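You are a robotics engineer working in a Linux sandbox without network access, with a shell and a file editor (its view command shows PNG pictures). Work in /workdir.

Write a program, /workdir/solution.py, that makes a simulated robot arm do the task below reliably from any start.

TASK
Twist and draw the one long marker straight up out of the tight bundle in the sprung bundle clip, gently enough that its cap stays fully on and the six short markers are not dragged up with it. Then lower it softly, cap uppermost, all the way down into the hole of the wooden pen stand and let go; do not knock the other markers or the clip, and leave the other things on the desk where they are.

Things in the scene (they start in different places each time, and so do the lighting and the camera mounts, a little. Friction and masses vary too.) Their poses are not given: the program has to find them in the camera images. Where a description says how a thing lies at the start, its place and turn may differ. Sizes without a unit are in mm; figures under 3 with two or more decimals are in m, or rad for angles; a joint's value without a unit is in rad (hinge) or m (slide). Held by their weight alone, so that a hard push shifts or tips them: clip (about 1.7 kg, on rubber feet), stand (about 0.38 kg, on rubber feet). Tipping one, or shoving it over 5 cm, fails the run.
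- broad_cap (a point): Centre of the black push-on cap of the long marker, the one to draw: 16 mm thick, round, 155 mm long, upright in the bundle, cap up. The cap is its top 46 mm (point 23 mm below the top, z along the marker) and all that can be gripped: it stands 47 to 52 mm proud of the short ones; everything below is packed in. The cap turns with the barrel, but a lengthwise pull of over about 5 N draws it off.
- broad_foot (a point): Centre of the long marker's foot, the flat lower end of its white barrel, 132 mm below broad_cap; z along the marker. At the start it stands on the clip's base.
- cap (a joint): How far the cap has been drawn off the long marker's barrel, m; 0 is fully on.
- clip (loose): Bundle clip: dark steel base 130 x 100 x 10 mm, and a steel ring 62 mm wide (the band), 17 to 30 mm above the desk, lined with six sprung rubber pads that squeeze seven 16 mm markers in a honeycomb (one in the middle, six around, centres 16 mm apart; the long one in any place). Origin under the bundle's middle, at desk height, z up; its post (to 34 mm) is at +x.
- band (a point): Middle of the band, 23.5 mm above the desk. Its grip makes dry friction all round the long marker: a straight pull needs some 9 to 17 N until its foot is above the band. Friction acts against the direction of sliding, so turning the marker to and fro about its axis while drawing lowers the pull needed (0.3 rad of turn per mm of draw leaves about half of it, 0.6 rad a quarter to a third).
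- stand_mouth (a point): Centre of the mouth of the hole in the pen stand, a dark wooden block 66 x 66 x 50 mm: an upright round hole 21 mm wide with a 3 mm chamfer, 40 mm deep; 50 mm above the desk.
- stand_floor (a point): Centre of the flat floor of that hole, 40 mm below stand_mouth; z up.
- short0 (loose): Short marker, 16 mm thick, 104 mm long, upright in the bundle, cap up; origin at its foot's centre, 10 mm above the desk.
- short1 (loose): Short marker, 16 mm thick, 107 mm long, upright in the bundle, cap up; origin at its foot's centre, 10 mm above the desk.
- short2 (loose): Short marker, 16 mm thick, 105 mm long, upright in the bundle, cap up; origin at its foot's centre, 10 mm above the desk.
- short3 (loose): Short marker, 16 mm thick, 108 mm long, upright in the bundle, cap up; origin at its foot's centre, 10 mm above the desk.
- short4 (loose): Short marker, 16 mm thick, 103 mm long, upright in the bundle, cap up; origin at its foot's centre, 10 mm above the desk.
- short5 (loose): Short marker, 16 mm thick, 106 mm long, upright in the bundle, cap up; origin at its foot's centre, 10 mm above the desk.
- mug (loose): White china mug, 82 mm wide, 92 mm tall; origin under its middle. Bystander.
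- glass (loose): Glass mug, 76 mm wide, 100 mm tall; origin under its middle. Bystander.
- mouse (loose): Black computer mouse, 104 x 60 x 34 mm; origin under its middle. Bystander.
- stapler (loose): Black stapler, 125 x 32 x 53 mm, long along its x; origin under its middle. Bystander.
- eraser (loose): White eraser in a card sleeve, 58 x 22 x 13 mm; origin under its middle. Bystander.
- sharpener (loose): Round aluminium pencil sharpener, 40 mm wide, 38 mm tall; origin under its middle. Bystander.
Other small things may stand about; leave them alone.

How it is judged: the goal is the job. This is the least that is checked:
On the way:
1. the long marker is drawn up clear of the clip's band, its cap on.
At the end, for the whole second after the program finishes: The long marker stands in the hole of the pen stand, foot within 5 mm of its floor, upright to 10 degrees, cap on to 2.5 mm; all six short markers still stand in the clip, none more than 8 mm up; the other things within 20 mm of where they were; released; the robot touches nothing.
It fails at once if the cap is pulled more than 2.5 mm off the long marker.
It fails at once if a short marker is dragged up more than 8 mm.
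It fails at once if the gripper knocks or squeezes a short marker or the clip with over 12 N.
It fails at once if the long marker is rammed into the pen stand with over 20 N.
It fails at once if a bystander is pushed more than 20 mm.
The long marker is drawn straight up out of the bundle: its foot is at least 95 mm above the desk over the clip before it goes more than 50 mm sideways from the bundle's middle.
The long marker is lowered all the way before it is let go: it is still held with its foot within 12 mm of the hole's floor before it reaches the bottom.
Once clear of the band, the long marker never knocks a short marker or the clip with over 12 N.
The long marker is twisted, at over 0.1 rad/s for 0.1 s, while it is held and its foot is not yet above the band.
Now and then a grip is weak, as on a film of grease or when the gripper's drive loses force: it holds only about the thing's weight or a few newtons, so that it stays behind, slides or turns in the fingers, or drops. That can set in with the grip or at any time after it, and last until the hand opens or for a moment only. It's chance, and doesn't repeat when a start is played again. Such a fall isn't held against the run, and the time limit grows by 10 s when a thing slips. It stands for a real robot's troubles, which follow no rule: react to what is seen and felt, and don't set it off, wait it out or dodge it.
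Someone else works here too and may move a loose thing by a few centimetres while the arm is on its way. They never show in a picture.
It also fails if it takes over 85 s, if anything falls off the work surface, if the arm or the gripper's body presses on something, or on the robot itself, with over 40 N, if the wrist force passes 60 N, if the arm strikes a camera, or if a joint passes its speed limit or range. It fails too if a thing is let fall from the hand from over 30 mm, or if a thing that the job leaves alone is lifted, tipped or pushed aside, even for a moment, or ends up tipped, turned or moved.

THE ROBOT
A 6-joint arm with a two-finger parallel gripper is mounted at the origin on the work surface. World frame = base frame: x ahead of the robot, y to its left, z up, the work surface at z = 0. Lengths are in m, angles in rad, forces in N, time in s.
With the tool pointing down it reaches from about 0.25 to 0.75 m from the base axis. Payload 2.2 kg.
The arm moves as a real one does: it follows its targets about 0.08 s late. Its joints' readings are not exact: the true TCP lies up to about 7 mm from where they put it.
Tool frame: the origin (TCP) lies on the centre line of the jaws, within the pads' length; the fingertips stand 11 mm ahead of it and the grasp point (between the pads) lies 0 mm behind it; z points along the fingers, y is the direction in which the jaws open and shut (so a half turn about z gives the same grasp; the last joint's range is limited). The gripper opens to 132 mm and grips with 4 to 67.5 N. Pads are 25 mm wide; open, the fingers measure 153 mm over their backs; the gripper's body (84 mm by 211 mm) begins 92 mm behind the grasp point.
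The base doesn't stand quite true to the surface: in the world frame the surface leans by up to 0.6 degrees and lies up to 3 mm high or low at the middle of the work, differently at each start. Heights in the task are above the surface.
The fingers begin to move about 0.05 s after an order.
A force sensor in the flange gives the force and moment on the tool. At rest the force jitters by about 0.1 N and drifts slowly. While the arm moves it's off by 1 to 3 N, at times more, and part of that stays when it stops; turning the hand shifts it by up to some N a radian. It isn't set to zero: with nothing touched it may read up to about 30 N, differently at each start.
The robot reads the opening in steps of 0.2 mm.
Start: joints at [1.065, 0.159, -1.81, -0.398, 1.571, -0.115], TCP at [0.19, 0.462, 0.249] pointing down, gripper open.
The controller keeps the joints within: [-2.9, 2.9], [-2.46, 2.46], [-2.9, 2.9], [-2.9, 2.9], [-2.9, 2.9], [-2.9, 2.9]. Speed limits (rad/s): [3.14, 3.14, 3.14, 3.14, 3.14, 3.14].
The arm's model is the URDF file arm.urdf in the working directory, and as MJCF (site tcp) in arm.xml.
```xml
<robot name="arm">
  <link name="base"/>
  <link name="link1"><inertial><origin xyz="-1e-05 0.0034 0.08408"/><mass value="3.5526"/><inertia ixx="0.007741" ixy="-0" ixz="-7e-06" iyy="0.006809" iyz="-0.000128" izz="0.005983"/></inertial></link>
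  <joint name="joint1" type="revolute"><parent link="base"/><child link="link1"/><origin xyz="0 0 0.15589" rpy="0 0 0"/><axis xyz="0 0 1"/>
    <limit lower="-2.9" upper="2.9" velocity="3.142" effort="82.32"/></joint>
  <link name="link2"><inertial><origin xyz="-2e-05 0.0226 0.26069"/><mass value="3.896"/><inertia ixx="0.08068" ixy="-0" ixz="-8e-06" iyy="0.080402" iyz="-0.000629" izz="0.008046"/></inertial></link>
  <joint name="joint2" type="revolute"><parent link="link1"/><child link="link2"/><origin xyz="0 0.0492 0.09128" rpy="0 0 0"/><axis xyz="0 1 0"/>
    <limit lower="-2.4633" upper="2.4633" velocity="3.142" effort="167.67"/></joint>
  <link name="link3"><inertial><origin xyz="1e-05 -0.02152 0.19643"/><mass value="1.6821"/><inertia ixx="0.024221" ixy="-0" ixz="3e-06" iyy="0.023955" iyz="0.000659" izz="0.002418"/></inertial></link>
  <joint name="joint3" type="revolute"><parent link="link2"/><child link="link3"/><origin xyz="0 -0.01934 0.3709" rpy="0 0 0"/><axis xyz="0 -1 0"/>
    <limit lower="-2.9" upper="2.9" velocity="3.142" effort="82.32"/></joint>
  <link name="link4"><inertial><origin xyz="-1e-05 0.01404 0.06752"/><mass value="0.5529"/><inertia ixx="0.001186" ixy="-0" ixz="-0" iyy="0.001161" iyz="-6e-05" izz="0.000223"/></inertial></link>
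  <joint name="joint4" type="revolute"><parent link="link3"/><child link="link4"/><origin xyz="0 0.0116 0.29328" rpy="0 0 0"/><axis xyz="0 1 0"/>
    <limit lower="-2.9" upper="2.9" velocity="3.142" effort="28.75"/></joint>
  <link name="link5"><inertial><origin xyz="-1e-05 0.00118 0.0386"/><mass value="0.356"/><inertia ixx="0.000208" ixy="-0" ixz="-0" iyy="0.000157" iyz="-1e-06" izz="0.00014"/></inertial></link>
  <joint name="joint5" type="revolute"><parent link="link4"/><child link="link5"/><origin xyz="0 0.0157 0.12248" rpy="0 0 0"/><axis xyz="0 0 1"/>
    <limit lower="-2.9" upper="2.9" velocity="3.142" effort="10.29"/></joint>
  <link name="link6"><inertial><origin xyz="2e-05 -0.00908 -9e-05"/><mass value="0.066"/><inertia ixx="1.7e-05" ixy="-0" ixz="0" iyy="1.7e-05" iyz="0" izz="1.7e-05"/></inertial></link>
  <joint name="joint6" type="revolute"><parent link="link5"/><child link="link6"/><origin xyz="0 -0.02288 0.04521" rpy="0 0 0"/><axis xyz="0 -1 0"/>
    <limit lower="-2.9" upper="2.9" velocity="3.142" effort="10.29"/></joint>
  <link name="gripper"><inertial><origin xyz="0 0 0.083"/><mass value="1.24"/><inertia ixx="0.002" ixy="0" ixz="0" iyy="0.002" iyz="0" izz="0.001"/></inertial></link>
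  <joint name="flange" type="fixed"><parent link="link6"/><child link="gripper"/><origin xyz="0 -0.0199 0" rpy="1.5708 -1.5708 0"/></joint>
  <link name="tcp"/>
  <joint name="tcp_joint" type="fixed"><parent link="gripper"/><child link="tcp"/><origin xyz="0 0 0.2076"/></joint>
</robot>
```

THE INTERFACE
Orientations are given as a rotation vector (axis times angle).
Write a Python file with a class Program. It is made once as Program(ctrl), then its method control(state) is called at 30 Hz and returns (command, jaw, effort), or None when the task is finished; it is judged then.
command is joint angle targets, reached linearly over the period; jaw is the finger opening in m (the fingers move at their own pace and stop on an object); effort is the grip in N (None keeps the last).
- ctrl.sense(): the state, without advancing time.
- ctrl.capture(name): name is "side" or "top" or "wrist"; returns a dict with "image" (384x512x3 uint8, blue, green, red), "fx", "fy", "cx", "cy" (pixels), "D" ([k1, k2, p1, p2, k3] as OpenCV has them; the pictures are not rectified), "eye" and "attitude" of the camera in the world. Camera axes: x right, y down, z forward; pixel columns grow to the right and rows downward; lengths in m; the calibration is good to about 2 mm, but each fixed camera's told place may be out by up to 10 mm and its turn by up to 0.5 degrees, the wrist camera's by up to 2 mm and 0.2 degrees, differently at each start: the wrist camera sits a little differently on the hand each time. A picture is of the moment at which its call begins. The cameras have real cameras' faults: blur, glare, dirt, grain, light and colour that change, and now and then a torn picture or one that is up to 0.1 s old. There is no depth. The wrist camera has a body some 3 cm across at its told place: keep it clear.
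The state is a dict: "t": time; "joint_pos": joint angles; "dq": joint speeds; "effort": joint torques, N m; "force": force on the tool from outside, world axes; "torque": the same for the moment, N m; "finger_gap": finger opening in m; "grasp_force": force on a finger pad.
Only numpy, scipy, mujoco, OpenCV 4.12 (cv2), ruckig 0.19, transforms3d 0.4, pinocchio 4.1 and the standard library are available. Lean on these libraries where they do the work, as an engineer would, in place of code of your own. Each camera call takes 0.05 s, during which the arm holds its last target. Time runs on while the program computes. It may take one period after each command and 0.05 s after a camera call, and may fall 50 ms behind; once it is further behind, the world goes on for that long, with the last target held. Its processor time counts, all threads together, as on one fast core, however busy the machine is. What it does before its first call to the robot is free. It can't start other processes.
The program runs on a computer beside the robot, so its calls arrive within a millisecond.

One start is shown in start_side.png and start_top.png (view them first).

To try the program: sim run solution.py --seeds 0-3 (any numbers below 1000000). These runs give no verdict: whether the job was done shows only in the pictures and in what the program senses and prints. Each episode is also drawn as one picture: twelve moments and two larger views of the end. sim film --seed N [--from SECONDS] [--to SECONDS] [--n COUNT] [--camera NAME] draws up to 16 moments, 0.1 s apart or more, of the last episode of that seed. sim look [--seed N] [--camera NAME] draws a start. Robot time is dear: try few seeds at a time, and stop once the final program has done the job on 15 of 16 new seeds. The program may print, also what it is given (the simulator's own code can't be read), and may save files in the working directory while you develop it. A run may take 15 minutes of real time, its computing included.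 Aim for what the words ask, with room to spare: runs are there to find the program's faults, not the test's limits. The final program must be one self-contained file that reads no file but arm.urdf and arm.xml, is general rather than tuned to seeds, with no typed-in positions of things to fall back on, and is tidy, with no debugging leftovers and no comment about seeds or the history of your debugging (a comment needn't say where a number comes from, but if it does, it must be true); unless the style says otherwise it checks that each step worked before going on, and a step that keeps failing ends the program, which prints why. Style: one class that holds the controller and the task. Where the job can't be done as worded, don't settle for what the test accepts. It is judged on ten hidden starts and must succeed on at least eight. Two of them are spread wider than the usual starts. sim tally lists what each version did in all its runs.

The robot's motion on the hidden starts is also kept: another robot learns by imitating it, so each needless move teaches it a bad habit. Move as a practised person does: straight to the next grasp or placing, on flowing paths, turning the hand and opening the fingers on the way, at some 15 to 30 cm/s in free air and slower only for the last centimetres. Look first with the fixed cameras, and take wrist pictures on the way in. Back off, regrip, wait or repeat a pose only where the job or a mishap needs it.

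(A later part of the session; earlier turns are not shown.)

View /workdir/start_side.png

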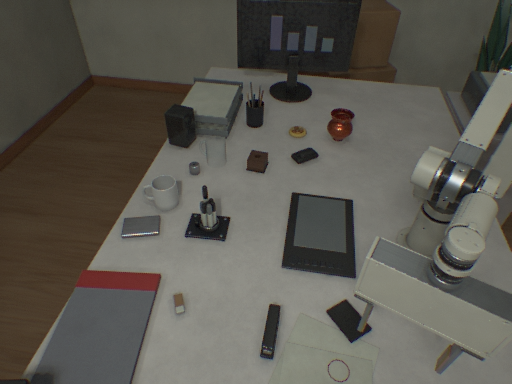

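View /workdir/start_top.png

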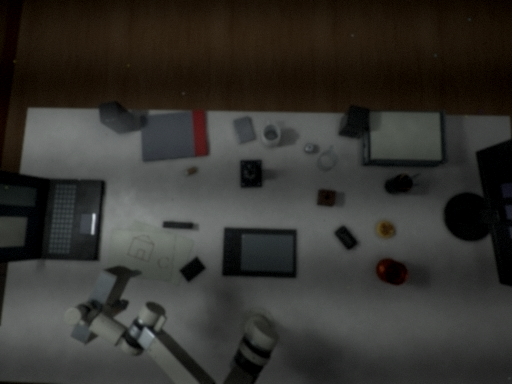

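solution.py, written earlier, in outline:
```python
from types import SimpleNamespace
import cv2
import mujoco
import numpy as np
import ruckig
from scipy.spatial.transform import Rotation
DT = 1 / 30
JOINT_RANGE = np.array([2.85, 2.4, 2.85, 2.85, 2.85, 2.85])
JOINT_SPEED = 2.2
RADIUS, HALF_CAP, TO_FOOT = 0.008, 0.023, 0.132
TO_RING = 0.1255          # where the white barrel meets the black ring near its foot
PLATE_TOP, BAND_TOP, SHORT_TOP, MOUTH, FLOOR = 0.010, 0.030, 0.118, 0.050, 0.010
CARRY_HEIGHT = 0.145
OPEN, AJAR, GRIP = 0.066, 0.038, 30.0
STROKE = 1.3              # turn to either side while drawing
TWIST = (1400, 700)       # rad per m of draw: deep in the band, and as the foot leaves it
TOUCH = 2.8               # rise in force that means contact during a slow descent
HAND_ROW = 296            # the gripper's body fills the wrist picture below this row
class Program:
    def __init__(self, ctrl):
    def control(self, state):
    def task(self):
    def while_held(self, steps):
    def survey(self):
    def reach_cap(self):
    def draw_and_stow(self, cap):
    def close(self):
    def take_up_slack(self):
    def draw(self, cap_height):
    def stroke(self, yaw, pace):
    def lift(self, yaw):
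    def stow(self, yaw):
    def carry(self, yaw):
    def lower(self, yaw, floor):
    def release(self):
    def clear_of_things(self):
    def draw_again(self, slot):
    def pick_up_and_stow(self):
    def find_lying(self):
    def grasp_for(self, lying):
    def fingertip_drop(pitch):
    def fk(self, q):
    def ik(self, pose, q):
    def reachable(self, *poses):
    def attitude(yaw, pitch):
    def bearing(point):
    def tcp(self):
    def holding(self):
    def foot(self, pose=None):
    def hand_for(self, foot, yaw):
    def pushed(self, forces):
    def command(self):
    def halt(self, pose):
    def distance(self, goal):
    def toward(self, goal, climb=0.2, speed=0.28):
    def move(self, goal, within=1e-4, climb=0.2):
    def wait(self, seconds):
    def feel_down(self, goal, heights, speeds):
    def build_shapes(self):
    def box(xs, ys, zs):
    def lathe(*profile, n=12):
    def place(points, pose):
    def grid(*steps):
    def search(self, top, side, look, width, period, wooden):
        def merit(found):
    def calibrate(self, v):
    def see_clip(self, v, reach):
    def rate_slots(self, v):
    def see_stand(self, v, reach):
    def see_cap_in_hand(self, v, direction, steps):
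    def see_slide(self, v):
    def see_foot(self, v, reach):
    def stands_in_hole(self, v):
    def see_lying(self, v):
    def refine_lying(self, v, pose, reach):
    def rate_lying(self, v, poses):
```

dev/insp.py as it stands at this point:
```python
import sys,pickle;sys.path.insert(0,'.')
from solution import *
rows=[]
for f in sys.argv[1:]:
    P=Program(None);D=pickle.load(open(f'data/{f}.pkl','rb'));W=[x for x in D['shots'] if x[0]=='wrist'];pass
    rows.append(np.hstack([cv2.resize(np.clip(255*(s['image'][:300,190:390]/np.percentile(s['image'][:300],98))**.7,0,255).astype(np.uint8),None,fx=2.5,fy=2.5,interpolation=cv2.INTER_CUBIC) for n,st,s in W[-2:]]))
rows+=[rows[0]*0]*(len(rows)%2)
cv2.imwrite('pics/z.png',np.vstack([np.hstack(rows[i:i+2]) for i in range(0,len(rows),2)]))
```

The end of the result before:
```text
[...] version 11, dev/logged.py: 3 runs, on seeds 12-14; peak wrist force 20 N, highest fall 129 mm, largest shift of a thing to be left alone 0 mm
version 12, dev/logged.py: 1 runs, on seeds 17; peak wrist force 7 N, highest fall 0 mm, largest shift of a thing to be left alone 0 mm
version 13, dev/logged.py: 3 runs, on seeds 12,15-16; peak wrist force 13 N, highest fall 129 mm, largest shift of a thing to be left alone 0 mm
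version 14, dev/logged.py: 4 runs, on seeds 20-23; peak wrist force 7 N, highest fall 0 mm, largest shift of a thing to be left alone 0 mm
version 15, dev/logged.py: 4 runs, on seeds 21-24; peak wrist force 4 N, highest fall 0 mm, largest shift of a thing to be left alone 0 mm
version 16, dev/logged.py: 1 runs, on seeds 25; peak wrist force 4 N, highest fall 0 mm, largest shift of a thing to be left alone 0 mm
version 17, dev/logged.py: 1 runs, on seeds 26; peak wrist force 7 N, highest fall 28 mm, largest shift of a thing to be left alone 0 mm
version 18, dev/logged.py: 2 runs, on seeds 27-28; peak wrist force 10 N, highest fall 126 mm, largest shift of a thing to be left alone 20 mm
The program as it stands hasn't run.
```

```bash
cd /workdir && python - <<'E'
import pickle,cv2,numpy as np
ims=[]
for f in ('f3027','f3028'):
    D=pickle.load(open(f'data/{f}.pkl','rb'));W=[x for x in D['shots'] if x[0]=='wrist']
    print([round(w[1]['t'],1) for w in W])
    for w in (W[-2],W[-1],W[-9]):
        im=cv2.resize(w[2]['image'][40:300,150:400],None,fx=2.4,fy=2.4,interpolation=cv2.INTER_CUBIC);cv2.putText(im,'%.1f'%w[1]['t'],(3,16),0,.6,(0,0,255),2);ims.append(im)
cv2.imwrite('pics/z.png',np.vstack([np.hstack(ims[:3]),np.hstack(ims[3:])]))
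E
```

View /workdir/pics/z.png

```text
[0.0, 2.9, 3.1, 3.4, 3.8, 4.4, 5.1, 5.9, 7.1, 8.3, 9.5, 10.7, 11.9, 13.2, 14.4, 15.6, 16.8, 18.0, 18.8, 20.7, 20.8, 21.5, 22.9, 23.4, 26.0, 28.9, 31.2, 31.8, 32.4, 32.8, 33.0, 33.1, 33.9, 34.2, 34.3, 34.4, 34.5, 34.6, 34.7, 34.8, 35.5, 35.9, 35.9, 36.0, 36.1, 36.2, 36.3, 36.4, 37.1, 37.5, 37.6, 37.7, 37.8, 37.9, 37.9, 38.0, 38.7]
[0.0, 1.6, 1.9, 2.2, 2.6, 3.2, 3.9, 4.6, 5.8, 7.0, 8.3, 9.5, 10.7, 11.9, 13.1, 14.3, 15.6, 16.8, 17.6, 19.6, 19.6, 20.3, 21.8, 23.8, 25.4, 25.8, 28.6, 31.0, 33.3, 33.9, 34.3, 34.5, 34.7, 34.8, 34.9, 35.4, 35.8, 35.8, 35.9, 36.0, 36.1, 36.2, 36.3, 36.9, 37.2, 37.3, 37.4, 37.5, 37.6, 37.6, 37.7, 38.4, 38.7, 38.8, 38.9, 39.0, 39.1, 39.1, 39.2, 39.8]
```

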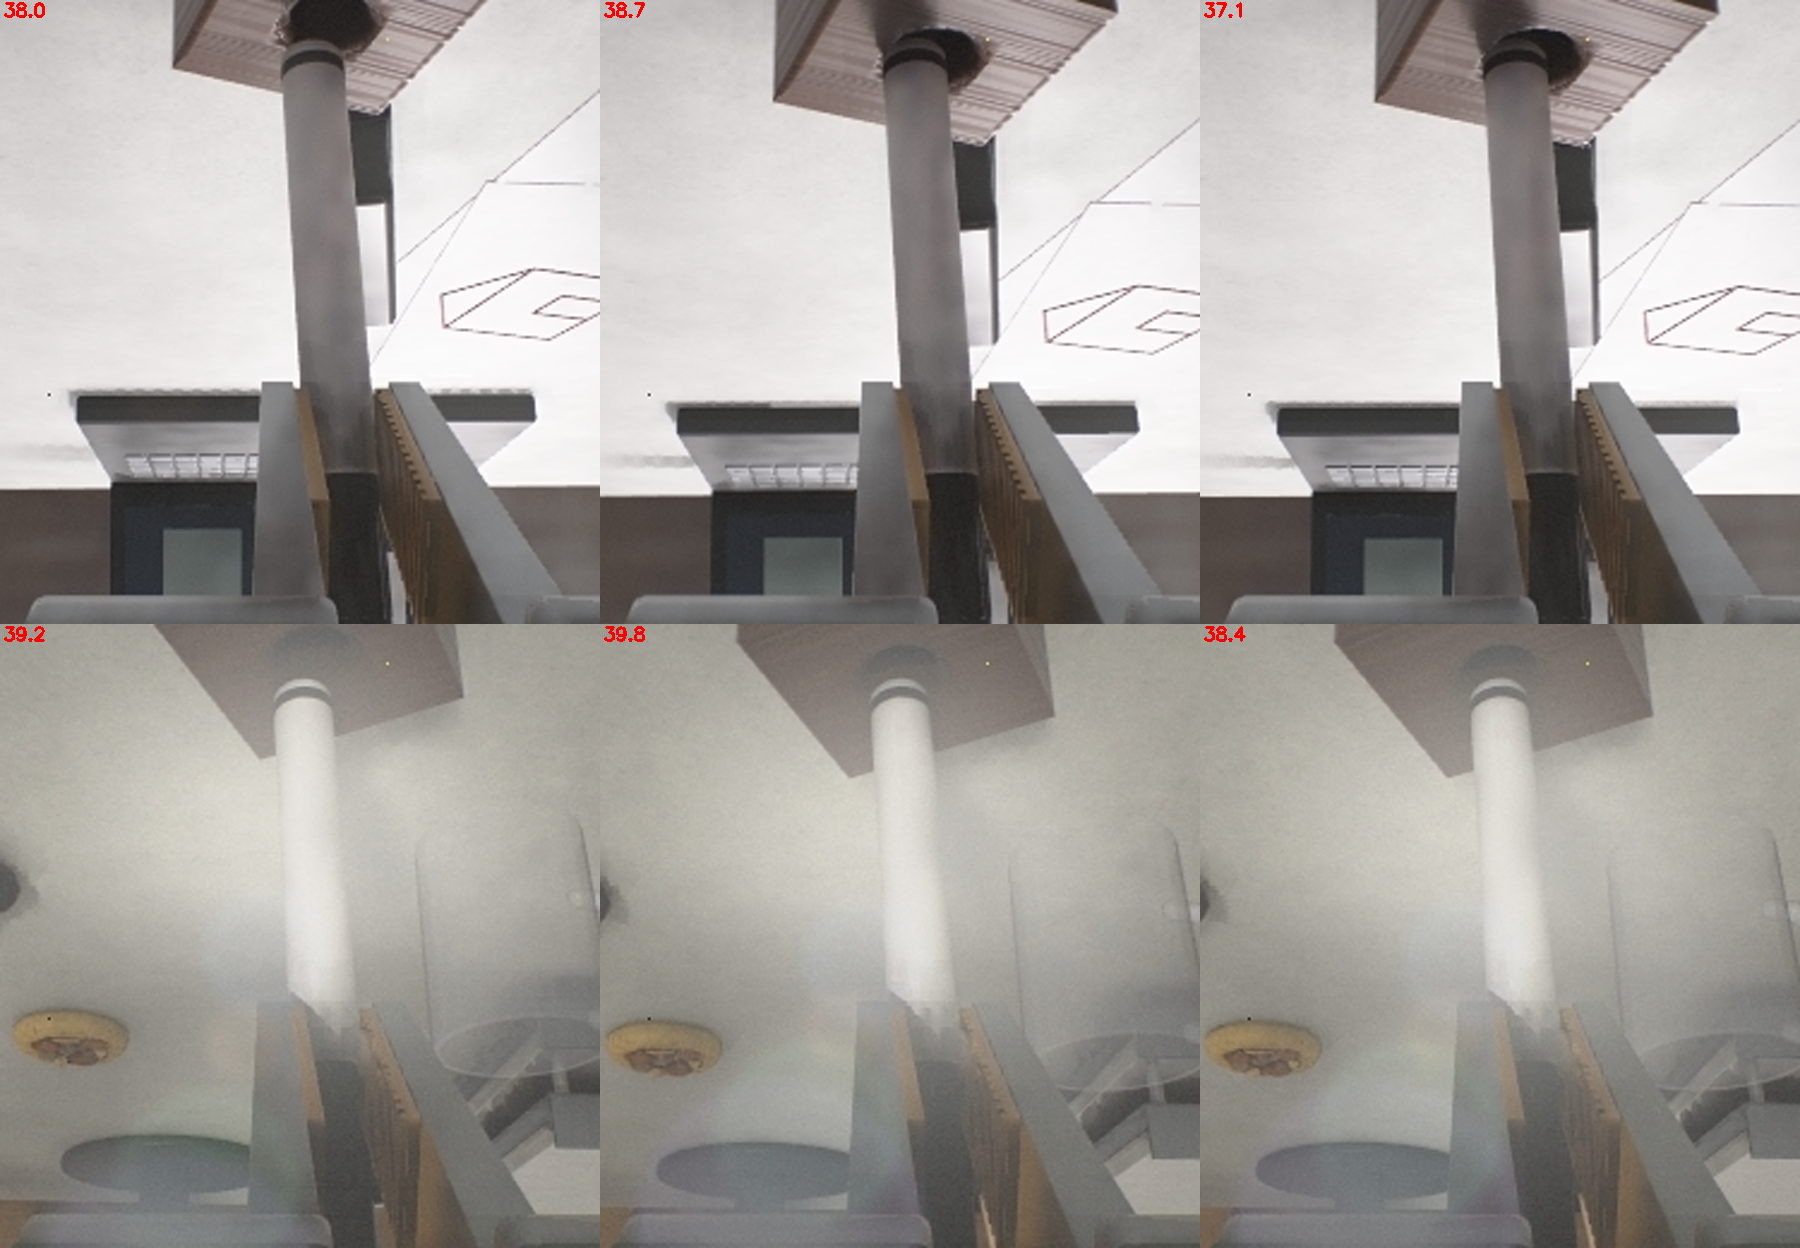

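```bash
cd /workdir && cat > dev/ov.py <<'E'
import sys,pickle;sys.path.insert(0,'.')
from solution import *
np.set_printoptions(precision=4,suppress=True,linewidth=190)
ims=[]
for f in sys.argv[1:]:
    D=pickle.load(open(f'data/{f}.pkl','rb'));W=[x for x in D['shots'] if x[0]=='wrist']
    P=Program(None);P.view(W[0][2],W[0][1]);P.mount=D['mount'];P.stand=D['stand'];print(f,P.mount,P.stand)
    for w in (W[-2],W[-1]):
        v=P.view(w[2],w[1]);pose=[l for l in D['log'] if l[0]['t']<=w[1]['t']][-1][2]
        P.held=np.array([0,0,0,pose[4]]);
        # held from goal
        hand=P.attitude(*pose[3:]);foot=np.r_[P.stand[:2],0]
        P.held[:2]=np.array([-.023*np.cos(pose[4]),-.023*np.sin(pose[4])]);P.see_slide(v);print(pose,P.held,P.foot(pose)-P.stand[:3])
        im=cv2.resize(w[2]['image'][0:300,130:420],None,fx=3,fy=3,interpolation=cv2.INTER_CUBIC)
        def dr(px,c):
            for p in px: cv2.circle(im,tuple(((p+.5-[130,0])*3).astype(int)),1,c,-1)
        dr(P.pixels(v,P.place(P.lathe((.0135,MOUTH),n=40),P.stand)),(0,255,0))
        for b,_ in P.stand_parts: dr(P.pixels(v,P.place(P.outline(v,b,P.stand)[0],P.stand)),(0,255,0))
        h=P.from_hand(v)
        for b in (P.held_barrel,P.held_cap): dr(P.pixels(h,P.place(P.outline(h,b,P.held)[0],P.held)),(0,0,255))
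        ims.append(im)
cv2.imwrite('pics/z.png',np.vstack([np.hstack(ims[i:i+2]) for i in range(0,len(ims),2)]))
E
python dev/ov.py f3027 f3028; ls data | grep f3
```

View /workdir/pics/z.png

```text
f3027 [-0.0003 -0.0026 -0.0005] [ 0.4789  0.2045  0.005  -0.3484]
[ 0.479   0.1956  0.1688 -1.5514  0.9868] [-0.016  -0.0242  0.      0.9868] [ 0.0002 -0.0089  0.0607]
[ 0.479   0.1956  0.1595 -1.5514  0.9868] [-0.016  -0.0242  0.      0.9868] [ 0.0002 -0.0089  0.0514]
f3028 [-0.0011 -0.0003 -0.0005] [ 0.5384 -0.1468  0.0048  0.5362]
[ 0.5377 -0.1386  0.1756  1.6445  0.8708] [-0.0148 -0.0176  0.      0.8708] [-0.0006  0.0081  0.0618]
[ 0.5377 -0.1386  0.1697  1.6445  0.8708] [-0.0148 -0.0176  0.      0.8708] [-0.0006  0.0081  0.056 ]
f3012.pkl
f3013.pkl
f3014.pkl
f3015.pkl
f3016.pkl
f3027.pkl
f3028.pkl
```

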